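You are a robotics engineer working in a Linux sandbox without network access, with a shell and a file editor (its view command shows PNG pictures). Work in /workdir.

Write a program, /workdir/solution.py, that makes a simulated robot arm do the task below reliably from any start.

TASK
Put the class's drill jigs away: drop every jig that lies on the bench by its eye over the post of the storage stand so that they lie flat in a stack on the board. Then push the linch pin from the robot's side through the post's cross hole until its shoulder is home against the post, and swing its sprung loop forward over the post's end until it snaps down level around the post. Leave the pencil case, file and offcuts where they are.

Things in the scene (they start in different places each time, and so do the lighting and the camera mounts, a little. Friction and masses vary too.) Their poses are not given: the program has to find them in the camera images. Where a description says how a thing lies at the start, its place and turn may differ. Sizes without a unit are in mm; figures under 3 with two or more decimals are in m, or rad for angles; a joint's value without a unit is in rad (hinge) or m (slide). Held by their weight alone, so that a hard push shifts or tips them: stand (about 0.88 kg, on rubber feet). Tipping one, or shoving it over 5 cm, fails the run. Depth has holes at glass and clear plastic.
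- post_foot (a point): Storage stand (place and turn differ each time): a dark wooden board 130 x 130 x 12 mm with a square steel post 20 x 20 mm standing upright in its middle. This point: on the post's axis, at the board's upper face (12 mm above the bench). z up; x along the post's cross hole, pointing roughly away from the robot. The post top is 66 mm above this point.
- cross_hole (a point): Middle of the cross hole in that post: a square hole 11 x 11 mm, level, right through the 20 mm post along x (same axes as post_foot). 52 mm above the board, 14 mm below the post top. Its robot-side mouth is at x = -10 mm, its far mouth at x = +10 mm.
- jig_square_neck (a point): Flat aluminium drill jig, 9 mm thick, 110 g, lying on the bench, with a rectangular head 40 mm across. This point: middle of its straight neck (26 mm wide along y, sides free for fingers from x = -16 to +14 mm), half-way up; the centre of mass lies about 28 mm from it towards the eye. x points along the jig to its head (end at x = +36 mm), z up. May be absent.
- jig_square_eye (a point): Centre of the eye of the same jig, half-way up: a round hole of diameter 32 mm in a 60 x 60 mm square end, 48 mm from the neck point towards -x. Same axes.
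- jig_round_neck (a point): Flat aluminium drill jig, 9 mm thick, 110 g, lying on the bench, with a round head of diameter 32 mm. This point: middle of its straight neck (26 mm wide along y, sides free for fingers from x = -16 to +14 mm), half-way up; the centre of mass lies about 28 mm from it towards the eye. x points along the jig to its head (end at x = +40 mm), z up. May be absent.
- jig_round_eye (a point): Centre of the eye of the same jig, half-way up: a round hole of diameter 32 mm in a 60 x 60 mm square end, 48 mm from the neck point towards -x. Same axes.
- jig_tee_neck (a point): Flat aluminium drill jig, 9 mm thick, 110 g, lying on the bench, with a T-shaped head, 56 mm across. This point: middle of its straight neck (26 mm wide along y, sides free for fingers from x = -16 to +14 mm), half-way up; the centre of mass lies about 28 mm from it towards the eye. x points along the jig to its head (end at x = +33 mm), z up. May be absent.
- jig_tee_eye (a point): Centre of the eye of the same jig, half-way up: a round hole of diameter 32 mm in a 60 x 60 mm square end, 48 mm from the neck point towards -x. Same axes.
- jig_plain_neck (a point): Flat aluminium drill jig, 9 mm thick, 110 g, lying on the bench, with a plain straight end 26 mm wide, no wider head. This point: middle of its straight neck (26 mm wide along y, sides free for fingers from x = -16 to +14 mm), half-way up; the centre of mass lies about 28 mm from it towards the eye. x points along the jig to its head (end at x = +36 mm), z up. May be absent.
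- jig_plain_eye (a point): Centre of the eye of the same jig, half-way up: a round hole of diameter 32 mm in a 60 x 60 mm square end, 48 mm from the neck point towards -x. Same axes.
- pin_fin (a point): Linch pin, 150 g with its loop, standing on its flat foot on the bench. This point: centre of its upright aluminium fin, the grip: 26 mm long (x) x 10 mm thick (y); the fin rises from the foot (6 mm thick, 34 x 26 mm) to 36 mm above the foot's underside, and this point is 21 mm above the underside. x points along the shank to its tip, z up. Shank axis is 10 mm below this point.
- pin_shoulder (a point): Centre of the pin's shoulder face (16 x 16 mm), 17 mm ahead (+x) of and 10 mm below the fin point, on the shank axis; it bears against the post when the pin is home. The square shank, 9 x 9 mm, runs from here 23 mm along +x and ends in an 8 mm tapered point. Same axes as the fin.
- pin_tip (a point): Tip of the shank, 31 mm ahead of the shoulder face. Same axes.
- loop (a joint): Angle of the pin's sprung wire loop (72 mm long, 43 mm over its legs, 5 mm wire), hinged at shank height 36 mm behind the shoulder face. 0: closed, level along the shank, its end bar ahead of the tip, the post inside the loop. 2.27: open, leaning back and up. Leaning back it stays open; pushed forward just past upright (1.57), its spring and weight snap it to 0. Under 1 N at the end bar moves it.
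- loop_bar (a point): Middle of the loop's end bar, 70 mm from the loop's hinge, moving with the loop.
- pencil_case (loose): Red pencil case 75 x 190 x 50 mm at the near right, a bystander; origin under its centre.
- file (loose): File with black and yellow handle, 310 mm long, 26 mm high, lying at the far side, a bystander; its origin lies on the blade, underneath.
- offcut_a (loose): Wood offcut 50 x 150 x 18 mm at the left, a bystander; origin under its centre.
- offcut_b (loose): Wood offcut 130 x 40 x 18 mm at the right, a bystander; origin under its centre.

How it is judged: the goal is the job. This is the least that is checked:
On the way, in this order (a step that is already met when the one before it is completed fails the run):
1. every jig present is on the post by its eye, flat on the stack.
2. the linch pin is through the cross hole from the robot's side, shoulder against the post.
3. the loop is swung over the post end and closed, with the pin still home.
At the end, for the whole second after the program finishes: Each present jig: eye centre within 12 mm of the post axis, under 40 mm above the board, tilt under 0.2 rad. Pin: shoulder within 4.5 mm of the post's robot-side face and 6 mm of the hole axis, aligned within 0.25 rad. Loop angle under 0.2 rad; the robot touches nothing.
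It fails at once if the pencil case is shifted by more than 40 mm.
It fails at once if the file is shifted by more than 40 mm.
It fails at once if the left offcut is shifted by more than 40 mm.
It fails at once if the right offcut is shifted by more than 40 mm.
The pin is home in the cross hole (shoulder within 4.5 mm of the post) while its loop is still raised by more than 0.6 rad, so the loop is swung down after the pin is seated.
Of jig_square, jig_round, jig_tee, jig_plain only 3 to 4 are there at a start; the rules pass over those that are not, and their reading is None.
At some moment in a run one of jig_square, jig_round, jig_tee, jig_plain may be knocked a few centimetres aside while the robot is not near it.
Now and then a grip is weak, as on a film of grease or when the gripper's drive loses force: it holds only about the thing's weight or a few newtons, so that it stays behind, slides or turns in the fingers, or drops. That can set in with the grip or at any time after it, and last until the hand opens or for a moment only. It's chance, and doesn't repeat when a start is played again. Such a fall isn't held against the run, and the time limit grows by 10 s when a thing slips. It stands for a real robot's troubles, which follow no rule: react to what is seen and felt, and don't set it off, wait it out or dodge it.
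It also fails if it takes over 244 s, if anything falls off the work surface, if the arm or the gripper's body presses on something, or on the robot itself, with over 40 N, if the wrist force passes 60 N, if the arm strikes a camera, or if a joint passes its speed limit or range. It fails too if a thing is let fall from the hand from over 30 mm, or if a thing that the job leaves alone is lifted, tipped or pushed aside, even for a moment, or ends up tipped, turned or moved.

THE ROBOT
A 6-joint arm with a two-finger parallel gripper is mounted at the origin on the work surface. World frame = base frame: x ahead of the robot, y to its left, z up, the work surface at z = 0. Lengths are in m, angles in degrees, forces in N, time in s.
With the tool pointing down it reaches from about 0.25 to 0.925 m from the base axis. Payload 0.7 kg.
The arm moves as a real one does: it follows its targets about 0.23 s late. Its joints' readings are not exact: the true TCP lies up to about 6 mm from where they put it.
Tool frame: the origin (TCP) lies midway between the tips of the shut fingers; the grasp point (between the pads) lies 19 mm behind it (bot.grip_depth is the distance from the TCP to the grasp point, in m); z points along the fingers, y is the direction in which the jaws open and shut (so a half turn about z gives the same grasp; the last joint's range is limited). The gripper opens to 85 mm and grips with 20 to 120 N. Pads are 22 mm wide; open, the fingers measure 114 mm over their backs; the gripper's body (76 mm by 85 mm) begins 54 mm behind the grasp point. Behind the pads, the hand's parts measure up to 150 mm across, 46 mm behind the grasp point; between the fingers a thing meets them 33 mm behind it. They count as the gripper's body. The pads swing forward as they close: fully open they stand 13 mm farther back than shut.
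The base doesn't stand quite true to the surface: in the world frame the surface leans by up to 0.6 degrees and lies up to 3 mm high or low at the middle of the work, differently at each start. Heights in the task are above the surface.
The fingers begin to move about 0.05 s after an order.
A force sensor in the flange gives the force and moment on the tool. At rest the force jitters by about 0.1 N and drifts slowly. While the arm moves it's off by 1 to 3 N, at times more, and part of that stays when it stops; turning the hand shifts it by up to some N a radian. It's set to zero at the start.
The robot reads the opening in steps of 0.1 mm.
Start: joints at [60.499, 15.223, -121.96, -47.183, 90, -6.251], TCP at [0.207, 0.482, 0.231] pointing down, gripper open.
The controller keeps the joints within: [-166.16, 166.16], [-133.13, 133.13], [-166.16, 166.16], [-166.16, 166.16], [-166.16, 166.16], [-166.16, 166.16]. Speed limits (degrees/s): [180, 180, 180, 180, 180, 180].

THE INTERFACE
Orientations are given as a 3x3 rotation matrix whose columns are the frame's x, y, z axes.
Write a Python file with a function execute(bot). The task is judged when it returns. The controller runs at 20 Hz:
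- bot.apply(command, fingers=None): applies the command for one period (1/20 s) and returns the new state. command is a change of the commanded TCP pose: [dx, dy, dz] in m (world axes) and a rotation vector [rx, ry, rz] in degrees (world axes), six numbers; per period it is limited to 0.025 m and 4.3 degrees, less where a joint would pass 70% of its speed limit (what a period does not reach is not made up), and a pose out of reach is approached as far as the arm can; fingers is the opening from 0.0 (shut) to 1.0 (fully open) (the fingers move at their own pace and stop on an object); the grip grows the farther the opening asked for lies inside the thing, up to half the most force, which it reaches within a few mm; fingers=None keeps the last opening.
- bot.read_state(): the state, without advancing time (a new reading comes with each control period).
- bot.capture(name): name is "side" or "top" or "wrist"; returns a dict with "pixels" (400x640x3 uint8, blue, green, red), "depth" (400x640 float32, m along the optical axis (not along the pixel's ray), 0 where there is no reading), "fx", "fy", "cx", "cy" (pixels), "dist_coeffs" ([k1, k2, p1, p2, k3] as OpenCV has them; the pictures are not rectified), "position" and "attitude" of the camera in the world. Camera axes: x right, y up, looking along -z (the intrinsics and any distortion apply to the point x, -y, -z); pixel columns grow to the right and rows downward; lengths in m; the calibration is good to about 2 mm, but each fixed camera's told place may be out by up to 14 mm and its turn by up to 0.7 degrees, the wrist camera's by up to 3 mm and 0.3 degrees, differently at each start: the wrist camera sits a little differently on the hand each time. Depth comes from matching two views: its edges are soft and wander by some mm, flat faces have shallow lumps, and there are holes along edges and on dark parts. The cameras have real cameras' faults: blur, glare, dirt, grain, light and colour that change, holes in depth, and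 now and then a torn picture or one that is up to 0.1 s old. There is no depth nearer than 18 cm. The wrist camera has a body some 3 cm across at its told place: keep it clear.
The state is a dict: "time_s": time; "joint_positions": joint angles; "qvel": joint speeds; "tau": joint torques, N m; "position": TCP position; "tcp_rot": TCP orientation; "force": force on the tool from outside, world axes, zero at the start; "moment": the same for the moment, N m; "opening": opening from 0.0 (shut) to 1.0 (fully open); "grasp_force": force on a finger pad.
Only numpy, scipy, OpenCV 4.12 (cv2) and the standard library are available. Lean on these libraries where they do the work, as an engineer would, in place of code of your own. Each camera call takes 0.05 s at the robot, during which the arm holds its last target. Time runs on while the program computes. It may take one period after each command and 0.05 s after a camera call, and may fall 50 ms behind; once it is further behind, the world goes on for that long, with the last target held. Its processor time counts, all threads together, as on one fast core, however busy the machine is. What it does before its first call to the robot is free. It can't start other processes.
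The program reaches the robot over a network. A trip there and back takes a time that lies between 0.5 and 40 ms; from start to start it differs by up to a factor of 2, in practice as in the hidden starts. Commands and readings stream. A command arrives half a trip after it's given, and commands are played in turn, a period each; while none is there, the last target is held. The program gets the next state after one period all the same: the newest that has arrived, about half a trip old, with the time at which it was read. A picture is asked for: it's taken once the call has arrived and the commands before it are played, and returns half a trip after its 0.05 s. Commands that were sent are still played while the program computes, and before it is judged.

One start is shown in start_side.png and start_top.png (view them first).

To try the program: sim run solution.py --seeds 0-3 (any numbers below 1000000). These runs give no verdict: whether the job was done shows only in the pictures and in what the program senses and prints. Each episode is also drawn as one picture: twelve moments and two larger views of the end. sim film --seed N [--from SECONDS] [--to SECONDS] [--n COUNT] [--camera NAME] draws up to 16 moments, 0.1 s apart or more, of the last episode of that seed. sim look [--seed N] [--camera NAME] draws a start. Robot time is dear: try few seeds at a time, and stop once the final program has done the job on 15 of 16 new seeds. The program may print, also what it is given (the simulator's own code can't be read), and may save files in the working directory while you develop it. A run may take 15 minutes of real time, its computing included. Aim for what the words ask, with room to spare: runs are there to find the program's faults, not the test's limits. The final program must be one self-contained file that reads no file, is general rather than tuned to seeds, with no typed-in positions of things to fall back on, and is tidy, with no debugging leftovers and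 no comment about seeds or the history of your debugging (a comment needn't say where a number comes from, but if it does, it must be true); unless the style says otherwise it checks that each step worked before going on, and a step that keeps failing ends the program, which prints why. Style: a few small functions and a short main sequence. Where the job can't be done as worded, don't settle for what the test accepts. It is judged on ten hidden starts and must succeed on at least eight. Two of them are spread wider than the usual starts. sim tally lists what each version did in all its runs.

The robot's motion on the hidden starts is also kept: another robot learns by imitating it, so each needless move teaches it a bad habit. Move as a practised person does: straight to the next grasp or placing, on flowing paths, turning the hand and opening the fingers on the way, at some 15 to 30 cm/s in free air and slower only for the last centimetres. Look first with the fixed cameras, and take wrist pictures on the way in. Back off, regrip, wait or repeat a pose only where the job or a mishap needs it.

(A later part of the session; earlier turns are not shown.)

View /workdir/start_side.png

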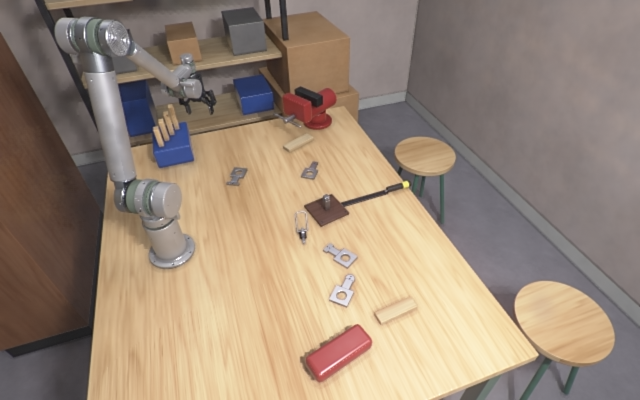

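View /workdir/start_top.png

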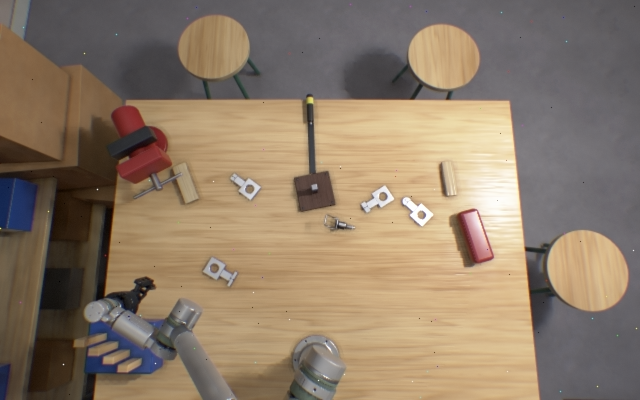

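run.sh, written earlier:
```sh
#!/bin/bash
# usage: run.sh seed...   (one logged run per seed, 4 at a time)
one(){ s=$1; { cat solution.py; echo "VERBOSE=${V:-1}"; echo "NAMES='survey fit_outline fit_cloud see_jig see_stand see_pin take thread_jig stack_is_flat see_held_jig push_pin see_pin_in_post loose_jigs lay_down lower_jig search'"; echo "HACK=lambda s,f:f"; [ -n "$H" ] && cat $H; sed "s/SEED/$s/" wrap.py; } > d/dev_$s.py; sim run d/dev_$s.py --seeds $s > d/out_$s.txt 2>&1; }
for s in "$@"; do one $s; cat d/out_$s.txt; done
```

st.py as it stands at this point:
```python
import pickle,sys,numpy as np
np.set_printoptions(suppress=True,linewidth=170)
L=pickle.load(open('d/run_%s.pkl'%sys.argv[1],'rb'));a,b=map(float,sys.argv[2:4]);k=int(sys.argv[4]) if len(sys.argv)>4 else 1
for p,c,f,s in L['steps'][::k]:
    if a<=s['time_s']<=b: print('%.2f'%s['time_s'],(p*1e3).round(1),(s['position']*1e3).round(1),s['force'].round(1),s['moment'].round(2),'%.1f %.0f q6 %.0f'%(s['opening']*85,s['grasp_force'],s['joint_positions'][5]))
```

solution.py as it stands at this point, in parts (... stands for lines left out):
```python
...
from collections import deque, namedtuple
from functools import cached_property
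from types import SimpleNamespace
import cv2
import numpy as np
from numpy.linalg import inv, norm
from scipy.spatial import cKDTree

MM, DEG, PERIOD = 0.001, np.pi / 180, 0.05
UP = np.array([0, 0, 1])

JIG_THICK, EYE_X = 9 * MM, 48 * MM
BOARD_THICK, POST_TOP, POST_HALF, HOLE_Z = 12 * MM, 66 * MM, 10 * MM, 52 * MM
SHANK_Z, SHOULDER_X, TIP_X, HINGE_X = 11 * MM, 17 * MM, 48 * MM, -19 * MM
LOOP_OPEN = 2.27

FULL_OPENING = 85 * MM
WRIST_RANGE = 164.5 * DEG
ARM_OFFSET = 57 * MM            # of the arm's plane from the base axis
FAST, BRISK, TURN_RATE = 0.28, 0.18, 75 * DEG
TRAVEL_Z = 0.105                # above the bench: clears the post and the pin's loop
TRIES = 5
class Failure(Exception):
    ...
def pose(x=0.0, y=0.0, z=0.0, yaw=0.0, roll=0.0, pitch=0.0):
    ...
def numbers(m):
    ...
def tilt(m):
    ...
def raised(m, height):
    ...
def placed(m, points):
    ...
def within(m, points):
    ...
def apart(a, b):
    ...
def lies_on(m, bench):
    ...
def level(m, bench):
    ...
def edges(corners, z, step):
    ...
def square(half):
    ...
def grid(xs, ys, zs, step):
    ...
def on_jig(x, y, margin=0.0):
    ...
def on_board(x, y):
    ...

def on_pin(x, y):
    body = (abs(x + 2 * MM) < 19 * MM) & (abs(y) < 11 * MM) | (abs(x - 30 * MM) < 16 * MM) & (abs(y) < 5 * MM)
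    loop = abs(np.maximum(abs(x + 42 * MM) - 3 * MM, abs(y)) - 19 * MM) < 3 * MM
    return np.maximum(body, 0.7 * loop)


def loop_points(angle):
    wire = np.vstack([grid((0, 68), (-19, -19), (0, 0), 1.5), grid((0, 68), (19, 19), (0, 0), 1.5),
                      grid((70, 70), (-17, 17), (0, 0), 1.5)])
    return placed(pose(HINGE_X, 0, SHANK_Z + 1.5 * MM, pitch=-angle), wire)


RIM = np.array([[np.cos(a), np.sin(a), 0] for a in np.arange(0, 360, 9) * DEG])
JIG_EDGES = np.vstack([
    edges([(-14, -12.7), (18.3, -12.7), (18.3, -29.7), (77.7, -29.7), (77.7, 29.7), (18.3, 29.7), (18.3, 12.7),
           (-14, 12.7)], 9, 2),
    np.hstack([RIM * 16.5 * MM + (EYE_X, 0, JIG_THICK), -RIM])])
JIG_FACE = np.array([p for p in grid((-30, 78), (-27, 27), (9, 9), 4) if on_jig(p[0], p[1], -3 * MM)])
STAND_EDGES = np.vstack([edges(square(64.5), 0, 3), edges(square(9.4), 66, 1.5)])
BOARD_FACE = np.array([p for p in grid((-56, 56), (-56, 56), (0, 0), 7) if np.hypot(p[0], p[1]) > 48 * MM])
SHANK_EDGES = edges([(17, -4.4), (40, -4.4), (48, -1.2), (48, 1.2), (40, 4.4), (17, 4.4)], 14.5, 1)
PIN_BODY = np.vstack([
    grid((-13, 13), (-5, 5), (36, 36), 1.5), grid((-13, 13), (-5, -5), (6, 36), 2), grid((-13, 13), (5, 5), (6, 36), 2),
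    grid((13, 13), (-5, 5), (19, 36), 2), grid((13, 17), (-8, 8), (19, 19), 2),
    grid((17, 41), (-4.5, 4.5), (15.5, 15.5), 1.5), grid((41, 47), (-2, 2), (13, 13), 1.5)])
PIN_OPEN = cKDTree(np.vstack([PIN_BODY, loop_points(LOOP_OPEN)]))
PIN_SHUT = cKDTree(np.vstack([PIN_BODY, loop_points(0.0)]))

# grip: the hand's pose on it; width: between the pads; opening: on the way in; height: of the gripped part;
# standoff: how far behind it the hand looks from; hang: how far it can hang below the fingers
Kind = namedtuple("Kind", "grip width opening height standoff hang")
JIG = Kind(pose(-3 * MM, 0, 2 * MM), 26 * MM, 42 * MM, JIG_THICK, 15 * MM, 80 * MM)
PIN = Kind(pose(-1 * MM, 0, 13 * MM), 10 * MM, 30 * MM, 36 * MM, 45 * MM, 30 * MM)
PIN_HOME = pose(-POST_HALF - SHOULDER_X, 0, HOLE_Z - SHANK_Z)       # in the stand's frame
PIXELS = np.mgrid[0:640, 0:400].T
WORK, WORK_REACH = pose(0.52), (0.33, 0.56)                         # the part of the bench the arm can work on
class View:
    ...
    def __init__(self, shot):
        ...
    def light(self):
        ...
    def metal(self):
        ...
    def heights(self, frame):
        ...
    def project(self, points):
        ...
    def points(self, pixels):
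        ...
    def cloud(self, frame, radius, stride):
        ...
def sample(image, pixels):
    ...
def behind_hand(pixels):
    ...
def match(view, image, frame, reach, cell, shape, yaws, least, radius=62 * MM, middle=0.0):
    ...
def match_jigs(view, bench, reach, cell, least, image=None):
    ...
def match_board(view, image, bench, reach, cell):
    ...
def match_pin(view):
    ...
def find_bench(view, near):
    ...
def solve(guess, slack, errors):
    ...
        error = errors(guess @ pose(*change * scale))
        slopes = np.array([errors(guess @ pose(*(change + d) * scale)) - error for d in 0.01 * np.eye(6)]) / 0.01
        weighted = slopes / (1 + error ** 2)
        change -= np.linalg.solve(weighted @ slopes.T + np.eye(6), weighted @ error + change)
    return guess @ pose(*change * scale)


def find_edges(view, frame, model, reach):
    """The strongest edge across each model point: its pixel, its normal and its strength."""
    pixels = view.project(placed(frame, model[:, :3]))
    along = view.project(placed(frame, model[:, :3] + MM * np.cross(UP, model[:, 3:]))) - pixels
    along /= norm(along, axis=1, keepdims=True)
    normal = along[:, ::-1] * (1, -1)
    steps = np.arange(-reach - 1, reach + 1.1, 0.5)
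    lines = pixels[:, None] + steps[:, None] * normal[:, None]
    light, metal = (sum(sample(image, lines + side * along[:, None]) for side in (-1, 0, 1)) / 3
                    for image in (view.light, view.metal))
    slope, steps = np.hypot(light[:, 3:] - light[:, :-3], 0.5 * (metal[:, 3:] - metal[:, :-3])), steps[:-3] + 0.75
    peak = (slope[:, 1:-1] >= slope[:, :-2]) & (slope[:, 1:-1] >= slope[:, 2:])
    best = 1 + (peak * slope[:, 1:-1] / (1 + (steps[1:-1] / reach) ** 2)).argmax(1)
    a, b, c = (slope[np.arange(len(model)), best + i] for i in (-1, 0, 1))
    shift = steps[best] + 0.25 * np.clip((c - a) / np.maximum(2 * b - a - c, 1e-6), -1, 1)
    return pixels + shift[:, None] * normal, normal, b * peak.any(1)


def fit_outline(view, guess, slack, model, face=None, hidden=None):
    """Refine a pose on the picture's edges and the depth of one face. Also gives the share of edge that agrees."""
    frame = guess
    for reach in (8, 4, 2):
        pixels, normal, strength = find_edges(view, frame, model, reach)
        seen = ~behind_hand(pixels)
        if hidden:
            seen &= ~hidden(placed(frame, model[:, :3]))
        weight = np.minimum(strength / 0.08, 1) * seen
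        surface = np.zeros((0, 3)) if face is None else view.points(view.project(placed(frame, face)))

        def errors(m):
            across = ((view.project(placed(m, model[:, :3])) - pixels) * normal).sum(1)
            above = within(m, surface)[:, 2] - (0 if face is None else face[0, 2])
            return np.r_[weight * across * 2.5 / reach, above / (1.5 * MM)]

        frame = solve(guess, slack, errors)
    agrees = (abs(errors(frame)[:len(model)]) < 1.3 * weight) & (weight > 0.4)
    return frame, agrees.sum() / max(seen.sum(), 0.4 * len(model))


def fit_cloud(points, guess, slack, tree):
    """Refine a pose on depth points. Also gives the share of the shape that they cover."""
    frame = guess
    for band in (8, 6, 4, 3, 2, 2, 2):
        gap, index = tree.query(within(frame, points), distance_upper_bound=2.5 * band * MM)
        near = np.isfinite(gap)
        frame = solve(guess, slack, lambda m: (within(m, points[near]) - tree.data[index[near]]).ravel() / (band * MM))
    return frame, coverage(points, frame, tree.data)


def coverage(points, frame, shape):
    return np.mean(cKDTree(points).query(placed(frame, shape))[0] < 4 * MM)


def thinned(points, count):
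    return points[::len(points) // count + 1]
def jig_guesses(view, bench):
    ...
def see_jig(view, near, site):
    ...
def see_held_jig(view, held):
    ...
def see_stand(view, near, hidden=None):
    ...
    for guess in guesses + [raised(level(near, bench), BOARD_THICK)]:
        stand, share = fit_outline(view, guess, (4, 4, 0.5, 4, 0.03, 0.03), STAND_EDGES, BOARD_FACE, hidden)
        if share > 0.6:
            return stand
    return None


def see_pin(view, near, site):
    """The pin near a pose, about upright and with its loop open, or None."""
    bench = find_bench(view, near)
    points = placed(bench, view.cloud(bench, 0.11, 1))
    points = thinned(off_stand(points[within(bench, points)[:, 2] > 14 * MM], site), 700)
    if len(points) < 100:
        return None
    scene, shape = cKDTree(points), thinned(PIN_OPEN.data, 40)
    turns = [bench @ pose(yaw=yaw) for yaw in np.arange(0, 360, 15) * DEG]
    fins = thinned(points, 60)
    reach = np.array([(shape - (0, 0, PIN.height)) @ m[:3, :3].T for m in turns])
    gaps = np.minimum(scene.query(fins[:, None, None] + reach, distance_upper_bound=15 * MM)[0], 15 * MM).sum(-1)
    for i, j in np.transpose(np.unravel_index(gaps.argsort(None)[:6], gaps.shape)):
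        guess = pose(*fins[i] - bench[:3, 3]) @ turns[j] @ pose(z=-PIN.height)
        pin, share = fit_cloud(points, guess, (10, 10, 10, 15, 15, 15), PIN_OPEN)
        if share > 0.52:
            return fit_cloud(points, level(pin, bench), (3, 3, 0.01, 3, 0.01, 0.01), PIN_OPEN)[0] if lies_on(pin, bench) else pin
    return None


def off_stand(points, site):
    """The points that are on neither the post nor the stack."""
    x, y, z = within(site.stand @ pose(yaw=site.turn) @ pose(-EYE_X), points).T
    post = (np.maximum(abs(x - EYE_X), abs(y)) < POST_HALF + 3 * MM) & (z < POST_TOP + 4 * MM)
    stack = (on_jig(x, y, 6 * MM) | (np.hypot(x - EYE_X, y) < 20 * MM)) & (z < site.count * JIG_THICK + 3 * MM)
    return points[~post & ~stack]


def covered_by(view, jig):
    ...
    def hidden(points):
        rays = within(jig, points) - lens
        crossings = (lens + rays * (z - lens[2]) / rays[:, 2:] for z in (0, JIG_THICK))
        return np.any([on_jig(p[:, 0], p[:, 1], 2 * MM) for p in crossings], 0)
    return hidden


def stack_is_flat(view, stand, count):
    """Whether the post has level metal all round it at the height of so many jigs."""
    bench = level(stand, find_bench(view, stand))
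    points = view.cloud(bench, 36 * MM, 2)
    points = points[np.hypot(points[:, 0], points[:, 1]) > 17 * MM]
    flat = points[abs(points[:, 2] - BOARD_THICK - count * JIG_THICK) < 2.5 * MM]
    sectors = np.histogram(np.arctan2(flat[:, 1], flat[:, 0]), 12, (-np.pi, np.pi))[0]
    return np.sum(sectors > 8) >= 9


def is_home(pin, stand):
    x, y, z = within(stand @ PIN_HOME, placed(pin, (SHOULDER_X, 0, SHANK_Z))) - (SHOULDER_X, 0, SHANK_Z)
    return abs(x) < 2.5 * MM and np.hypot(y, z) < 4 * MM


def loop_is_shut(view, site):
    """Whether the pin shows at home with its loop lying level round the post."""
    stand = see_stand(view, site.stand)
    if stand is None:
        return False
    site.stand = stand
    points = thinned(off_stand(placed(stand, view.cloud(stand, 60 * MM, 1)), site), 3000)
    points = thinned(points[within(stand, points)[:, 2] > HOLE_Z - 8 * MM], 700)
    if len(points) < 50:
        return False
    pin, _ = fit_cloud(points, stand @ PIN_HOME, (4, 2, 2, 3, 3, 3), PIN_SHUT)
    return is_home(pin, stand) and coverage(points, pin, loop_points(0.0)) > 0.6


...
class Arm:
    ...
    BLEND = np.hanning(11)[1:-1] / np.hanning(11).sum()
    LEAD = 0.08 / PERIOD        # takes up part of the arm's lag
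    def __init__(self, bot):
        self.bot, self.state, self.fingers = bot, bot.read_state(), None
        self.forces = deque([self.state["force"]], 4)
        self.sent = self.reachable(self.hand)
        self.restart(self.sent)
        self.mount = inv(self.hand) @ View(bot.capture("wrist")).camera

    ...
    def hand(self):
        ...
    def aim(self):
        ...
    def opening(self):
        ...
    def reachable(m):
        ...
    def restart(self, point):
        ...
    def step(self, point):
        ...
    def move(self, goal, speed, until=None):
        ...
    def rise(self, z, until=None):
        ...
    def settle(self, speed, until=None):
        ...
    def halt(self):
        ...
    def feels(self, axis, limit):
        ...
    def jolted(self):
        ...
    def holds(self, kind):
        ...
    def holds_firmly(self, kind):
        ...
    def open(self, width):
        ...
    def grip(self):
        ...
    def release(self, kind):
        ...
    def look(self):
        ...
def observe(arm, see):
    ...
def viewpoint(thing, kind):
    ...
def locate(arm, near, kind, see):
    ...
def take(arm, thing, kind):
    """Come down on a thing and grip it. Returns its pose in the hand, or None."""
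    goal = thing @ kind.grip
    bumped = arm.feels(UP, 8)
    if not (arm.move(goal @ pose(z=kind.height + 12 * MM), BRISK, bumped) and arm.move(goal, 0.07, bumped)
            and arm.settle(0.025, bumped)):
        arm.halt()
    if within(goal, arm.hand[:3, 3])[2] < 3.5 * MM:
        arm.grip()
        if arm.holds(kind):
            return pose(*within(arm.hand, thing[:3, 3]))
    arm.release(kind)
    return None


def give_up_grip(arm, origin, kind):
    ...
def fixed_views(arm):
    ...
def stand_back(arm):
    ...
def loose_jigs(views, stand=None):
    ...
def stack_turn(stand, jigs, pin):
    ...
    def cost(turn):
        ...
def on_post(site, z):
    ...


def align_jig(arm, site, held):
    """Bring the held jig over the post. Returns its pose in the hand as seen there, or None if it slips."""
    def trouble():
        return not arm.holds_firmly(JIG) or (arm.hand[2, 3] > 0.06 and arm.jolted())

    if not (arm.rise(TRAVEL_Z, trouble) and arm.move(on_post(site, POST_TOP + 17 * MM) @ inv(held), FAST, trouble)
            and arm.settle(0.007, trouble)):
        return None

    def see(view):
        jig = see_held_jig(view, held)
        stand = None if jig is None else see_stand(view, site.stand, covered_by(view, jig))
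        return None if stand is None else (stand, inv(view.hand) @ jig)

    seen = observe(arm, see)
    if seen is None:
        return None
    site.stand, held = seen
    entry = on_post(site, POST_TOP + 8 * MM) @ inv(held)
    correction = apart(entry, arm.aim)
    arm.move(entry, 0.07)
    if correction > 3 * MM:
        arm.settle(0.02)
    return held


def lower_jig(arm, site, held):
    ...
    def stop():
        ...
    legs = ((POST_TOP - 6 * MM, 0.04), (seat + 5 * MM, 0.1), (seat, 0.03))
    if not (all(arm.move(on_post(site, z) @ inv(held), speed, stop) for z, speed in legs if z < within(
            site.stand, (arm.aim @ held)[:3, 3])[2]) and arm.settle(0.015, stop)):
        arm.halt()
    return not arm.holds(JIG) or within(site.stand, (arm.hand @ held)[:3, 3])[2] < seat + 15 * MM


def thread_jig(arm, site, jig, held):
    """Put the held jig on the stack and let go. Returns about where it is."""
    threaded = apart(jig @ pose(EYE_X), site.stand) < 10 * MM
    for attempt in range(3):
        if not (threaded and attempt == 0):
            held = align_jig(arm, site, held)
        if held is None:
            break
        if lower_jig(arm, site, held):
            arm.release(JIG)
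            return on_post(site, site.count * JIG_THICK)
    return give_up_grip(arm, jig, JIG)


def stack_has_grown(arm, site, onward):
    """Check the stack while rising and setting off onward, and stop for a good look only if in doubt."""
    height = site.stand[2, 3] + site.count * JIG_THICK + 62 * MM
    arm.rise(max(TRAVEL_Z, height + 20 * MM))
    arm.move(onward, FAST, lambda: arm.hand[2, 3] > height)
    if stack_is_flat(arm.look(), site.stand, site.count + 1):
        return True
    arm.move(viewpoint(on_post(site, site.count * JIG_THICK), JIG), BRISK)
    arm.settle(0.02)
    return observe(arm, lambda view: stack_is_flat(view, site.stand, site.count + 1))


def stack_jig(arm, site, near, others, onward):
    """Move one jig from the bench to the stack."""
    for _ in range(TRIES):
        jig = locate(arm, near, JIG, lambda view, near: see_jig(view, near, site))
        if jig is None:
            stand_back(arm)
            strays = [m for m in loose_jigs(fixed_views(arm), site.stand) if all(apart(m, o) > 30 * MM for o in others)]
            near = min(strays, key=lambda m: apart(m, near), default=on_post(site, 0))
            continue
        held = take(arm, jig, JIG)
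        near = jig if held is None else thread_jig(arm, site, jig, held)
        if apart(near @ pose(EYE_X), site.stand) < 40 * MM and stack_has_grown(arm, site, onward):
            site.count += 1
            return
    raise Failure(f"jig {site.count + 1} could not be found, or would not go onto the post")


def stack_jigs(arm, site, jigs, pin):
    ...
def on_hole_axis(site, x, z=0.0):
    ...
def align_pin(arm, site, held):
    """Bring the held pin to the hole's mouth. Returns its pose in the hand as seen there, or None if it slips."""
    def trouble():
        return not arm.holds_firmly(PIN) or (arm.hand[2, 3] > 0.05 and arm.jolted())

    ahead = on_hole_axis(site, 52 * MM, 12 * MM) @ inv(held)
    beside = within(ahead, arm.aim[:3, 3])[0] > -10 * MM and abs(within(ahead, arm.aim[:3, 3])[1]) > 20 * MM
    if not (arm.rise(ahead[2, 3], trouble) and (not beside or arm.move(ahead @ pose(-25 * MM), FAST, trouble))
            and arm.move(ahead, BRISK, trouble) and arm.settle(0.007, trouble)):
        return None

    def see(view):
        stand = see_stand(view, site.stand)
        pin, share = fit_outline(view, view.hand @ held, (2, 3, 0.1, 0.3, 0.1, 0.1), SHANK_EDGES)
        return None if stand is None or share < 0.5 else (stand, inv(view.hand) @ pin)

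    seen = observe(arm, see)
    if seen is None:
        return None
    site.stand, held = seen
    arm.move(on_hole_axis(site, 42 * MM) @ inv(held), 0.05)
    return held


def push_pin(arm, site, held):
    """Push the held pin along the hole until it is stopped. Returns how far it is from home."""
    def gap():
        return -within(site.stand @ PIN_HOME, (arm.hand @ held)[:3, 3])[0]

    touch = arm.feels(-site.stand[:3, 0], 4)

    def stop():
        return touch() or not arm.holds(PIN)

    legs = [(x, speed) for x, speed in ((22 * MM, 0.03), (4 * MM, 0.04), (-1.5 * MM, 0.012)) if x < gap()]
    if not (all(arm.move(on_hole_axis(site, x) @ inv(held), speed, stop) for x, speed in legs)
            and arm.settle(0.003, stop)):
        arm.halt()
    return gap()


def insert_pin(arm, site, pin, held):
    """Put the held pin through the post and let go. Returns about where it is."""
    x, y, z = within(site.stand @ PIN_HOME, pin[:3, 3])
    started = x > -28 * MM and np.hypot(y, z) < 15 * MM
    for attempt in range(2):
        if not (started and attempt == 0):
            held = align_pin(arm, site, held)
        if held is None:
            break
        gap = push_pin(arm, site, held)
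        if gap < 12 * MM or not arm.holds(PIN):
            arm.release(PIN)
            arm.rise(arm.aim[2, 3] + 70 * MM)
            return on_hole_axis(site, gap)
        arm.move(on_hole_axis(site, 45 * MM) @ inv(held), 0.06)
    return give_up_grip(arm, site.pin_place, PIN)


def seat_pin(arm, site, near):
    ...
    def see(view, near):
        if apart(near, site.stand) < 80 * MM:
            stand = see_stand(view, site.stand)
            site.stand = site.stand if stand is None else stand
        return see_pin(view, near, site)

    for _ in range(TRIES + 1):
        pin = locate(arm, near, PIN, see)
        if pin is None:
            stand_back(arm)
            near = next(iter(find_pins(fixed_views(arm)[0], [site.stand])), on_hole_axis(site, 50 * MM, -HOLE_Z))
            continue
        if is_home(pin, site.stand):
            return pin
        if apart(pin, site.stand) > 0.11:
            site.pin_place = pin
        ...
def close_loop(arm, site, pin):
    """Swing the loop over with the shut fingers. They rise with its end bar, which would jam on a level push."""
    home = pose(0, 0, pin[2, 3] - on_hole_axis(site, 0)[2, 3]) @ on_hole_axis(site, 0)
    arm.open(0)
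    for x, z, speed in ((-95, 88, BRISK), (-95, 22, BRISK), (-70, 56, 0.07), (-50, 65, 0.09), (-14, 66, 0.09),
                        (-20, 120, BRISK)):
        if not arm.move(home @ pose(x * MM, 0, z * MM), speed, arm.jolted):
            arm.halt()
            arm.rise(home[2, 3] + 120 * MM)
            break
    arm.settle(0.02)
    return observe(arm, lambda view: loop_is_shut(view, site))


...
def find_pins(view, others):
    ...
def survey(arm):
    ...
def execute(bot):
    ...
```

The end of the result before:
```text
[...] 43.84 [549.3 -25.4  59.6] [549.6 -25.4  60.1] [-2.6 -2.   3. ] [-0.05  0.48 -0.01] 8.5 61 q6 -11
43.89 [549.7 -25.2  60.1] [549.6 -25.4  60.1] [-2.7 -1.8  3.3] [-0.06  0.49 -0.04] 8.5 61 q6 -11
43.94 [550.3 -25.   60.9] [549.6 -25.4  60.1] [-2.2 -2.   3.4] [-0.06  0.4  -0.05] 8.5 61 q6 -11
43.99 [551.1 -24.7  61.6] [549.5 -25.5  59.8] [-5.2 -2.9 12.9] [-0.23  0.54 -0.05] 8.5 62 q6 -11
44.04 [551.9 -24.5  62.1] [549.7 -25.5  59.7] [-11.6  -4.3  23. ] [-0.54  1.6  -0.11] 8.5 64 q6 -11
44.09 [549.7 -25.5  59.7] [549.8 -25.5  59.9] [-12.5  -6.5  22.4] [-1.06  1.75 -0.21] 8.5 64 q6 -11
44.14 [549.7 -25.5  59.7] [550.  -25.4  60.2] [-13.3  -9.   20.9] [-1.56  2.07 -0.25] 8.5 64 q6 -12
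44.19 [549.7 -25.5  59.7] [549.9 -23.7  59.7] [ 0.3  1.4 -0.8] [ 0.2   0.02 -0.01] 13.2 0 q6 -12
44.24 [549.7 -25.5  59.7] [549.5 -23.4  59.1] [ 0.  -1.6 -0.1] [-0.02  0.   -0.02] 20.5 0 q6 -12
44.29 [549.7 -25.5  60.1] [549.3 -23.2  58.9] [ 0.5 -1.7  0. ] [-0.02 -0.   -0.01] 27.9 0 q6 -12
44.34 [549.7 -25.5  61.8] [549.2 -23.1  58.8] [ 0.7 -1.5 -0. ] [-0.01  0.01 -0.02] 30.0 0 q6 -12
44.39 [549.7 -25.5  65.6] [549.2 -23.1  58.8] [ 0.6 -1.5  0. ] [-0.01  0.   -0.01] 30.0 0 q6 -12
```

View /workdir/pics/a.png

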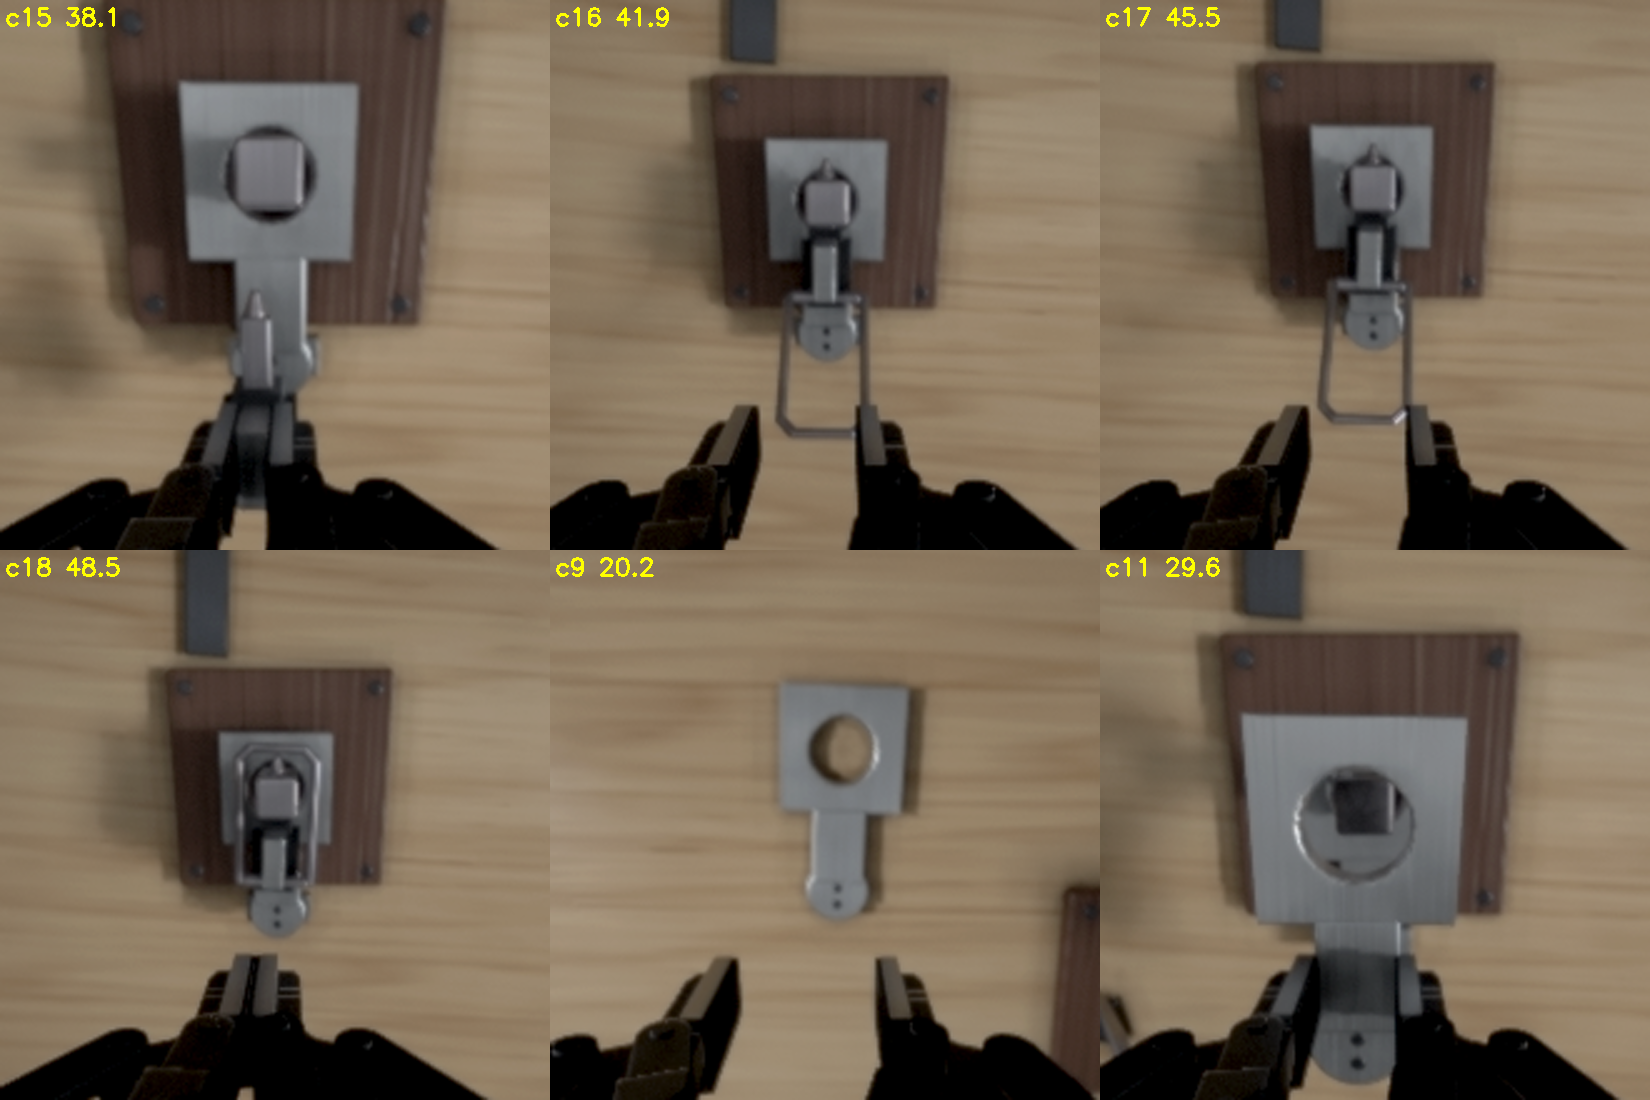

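```bash
cd /workdir; python3 - <<'E'
s=open('solution.py').read()
def cut(a,b,new):
    global s
    i=s.index(a); j=s.index(b,i); s=s[:i]+new+s[j:]
def rep(a,b):
    global s
    assert s.count(a)==1,(a,s.count(a)); s=s.replace(a,b)
cut("def loop_points","RIM = ",'''def box_distance(points, boxes):
    """Signed distance to the nearest of some boxes given in mm."""
    boxes = np.array(boxes) * MM
    out = abs(points[:, None] - boxes.mean(2)) - np.ptp(boxes, axis=2) / 2
    return (norm(np.maximum(out, 0), axis=2) + np.minimum(out.max(2), 0)).min(1)


def loop_frame(angle):
    return pose(HINGE_X, 0, SHANK_Z, pitch=-angle)


def pin_distance(points, angle):
    wire = box_distance(within(loop_frame(angle), points), LOOP_AXES) - WIRE_RADIUS
    return np.minimum(box_distance(points, PIN_BOXES), wire)


def loop_top(angle):
    return placed(loop_frame(angle), np.vstack([grid(*axis, 2) for axis in LOOP_AXES[1:]])) + UP * WIRE_RADIUS


def pin_top(angle):
    """Points on the pin that show from above."""
    return np.vstack([grid(xs, ys, (z, z), 3) for xs, ys, (_, z) in PIN_BOXES] + [loop_top(angle)])


''')
cut("PIN_BODY =","# grip:",'''PIN_BOXES = [((-13, 13), (-5, 5), (6, 36)), ((13, 17), (-8, 8), (3, 19)), ((17, 42), (-4.5, 4.5), (6.5, 15.5)),
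             ((42, 47), (-2, 2), (9, 13))]
LOOP_AXES = [((0, 0), (-19, 19), (0, 0)), ((0, 66), (-19, -19), (0, 0)), ((0, 66), (19, 19), (0, 0)),
             ((70, 70), (-15, 15), (0, 0))]

''')
rep("LOOP_OPEN = 2.27","LOOP_OPEN, WIRE_RADIUS = 2.27, 2.5 * MM")
cut("def fit_cloud","def coverage",'''def fit_pin(points, guess, slack, angle):
    """Refine the pin's pose on depth points."""
    pin = guess
    for band in (4 * MM, 1.2 * MM):
        close = points[pin_distance(within(pin, points), angle) < 3 * band]
        pin = solve(guess, slack, lambda m: pin_distance(within(m, close), angle) / band, pin)
    return pin


''')
cut("def solve","def find_edges",'''def solve(guess, slack, errors, start):
    """The pose near a guess with the least robust errors(pose); slack is the guess's spread in mm and degrees."""
    scale = np.array(slack) * (MM, MM, MM, DEG, DEG, DEG)
    change = numbers(inv(guess) @ start) / scale
    for _ in range(5):
        error = errors(guess @ pose(*change * scale))
        slopes = np.array([errors(guess @ pose(*(change + d) * scale)) - error for d in 0.01 * np.eye(6)]) / 0.01
        weighted = slopes / (1 + error ** 2)
        change -= np.linalg.solve(weighted @ slopes.T + np.eye(6), weighted @ error + change)
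    return guess @ pose(*change * scale)


''')
rep("frame = solve(guess, slack, errors)","frame = solve(guess, slack, errors, frame)")
cut("def see_pin(","def off_stand",'''def see_pin(view, near, site):
    """The pin near a pose, about upright and with its loop open, or None."""
    bench = find_bench(view, near)
    points = view.cloud(bench, 0.11, 1)
    points = thinned(off_stand(placed(bench, points[points[:, 2] > 14 * MM]), site), 400)
    if len(points) < 100:
        return None
    shape, fins = pin_top(LOOP_OPEN), thinned(points, 50)
    turns = [bench @ pose(yaw=yaw) for yaw in np.arange(0, 360, 15) * DEG]
    spokes = np.array([(thinned(shape, 30) - UP * PIN.height) @ m[:3, :3].T for m in turns])
    gaps = cKDTree(points).query(fins[:, None, None] + spokes, distance_upper_bound=15 * MM)[0]
    gaps = np.minimum(gaps, 15 * MM).sum(-1)
    for i, j in np.transpose(np.unravel_index(gaps.argsort(None)[:6], gaps.shape)):
        guess = pose(*fins[i] - bench[:3, 3]) @ turns[j] @ pose(z=-PIN.height)
        pin = fit_pin(points, guess, (10, 10, 10, 15, 10, 10), LOOP_OPEN)
        if coverage(points, pin, shape) > 0.6:
            return level(pin, bench) if lies_on(pin, bench) else pin
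    return None


''')
rep("HOLE_Z - 8 * MM], 700)","HOLE_Z - 8 * MM], 400)")
rep("pin, _ = fit_cloud(points, stand @ PIN_HOME, (4, 2, 2, 3, 3, 3), PIN_SHUT)","pin = fit_pin(points, stand @ PIN_HOME, (4, 2, 2, 3, 3, 3), 0.0)")
rep("loop_points(0.0)","loop_top(0.0)")
# pad centre, regrip in place
rep('''        self.forces = deque''','''        self.pads_y = 0.0       # where the wrist camera sees the middle between the pads, in the hand's frame
        self.forces = deque''')
rep('''    goal = thing @ kind.grip
    bumped''','''    goal = thing @ kind.grip @ pose(y=-arm.pads_y)
    bumped''')
rep('''            return pose(*within(arm.hand, thing[:3, 3]))
    arm.release(kind)
    return None
''','''            x, _, z = within(arm.hand, thing[:3, 3])
            return pose(x, arm.pads_y, z)
    arm.release(kind)
    return None


def lift(arm, z, kind):
    """Raise the held thing, gripping it again if the grip gives way before it has left its place."""
    start = arm.aim
    for _ in range(3):
        if arm.rise(z, lambda: not arm.holds_firmly(kind)):
            return True
        if arm.hand[2, 3] > start[2, 3] + 3 * MM or not arm.holds(kind):
            break
        arm.halt()
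        arm.release(kind)
        arm.move(start, 0.05)
        arm.grip()
    return False
''')
rep("if not (arm.rise(TRAVEL_Z, trouble) and","if not (lift(arm, TRAVEL_Z, JIG) and")
rep("if not (arm.rise(ahead[2, 3], trouble) and","if not (lift(arm, ahead[2, 3], PIN) and")
rep('''    site.stand, held = seen
    entry''','''    site.stand, held = seen
    arm.pads_y = held[1, 3]
    entry''')
rep("(-1.5 * MM, 0.012)","(-3 * MM, 0.012)")
cut("def insert_pin","    for attempt in range(2)",'''def in_hole(pin, stand):
    x, y, z = within(stand @ PIN_HOME, pin[:3, 3])
    return x > -24 * MM and np.hypot(y, z) < 15 * MM


def insert_pin(arm, site, pin, held):
    """Put the held pin through the post and let go. Returns about where it is."""
    started = in_hole(pin, site.stand)
''')
rep('''        if apart(pin, site.stand) > 0.11:
''','''        if in_hole(pin, site.stand):
            pin = on_hole_axis(site, -within(site.stand @ PIN_HOME, pin[:3, 3])[0])
        elif apart(pin, site.stand) > 0.11:
''')
open('solution.py','w').write(s)
E
sed -i "s/fit_cloud/fit_pin/" run.sh wrap.py
cat > t6.py <<'E'
exec(open('solution.py').read())
import pickle,time,sys
np.set_printoptions(suppress=True,linewidth=150)
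U=[1e3,1e3,1e3,1/DEG,1/DEG,1/DEG]
N=lambda m:None if m is None else (numbers(m)*U).round(1)
_c=coverage
def coverage(*a):
    r=_c(*a);print('   cov %.2f'%r,end='');return r
_h=is_home
def is_home(p,s):
    print('  shoulder',((within(s @ PIN_HOME, placed(p, (SHOULDER_X, 0, SHANK_Z))) - (SHOULDER_X, 0, SHANK_Z))*1e3).round(1),N(inv(s@PIN_HOME)@p)[3:],end='');return _h(p,s)
for sd in sys.argv[1:]:
    L=pickle.load(open('d/run_%s.pkl'%sd,'rb'));n=sum(1 for c in L['calls'] if c[0]=='stack_is_flat' and c[4])
    for name,T,ci,a,r in L['calls']:
        if name=='see_stand' and r is not None: st=r
        if name=='thread_jig': turn=numbers(inv(st)@r)[3]
        if name in('see_pin','loop_is_shut'):
            site=SimpleNamespace(stand=st,turn=turn,count=n);v=View(L['caps'][ci]);t=time.time()
            if name=='see_pin':
                p=see_pin(v,a[1],site);print(' ',sd,ci,N(p),N(r),end='')
                if p is not None and apart(p,st)<.06:is_home(p,st)
            else: print(' shut',loop_is_shut(v,site),end='')
            print('  %dms'%((time.time()-t)*1e3))
E
python3 t6.py 1 2 3
```

```text
   cov 0.87  1 14 [ 439.6 -137.1   -2.6   54.     0.1    1.2] [ 440.7 -134.6   -2.6   54.5    0.1    1.2]  49ms
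   cov 0.74  1 16 [559.7  54.3  45.8  -7.   -2.7  -5. ] [558.5  54.7  46.   -7.6  -1.8  -3.6]  shoulder [-1.2 -1.  -1.2] [ 0.3 -1.8 -6.5]  38ms
  shoulder [-1.4  0.  -1.2] [ 1.1 -0.1 -5.9]   cov 1.00 shut True  59ms
   cov 0.99  2 16 [458.2 165.3  -2.8 156.1   0.3   0.4] [455.9 167.1  -2.8 155.5   0.3   0.4]  47ms
   cov 0.74  2 18 [561.1  -8.4  45.7   4.3  -0.6  -3.1] [561.6  -8.7  45.7   4.1  -1.   -2.8]  shoulder [-1.1 -2.6 -1.5] [-1.  -1.2 -3.6]  40ms
  shoulder [-1.  -0.5 -1.1] [ 0.5 -0.2 -5.6]   cov 0.99 shut True  54ms
   cov 0.97  3 14 [438.5 130.1  -4.8 103.   -0.1   0.2] [438.6 131.6  -4.8 103.2  -0.1   0.2]  43ms
   cov 0.73  3 16 [556.4 -26.1  45.5   5.2  -3.2  -5.3] [550.5 -25.7  46.3   2.3  -1.   -2.4]  shoulder [-0.2 -0.9 -1.3] [ 1.1 -3.9 -5.3]  39ms
   cov 0.77  3 17 [555.3 -24.7  45.2   1.1  -0.9  -5.7] [554.7 -24.9  45.2   0.6  -0.8  -4.5]  shoulder [-1.2 -1.1 -1.2] [-3.1 -1.7 -5.8]  38ms
  shoulder [-1.   0.4 -1.1] [-1.2 -0.4 -6.1]   cov 1.00 shut True  50ms
```

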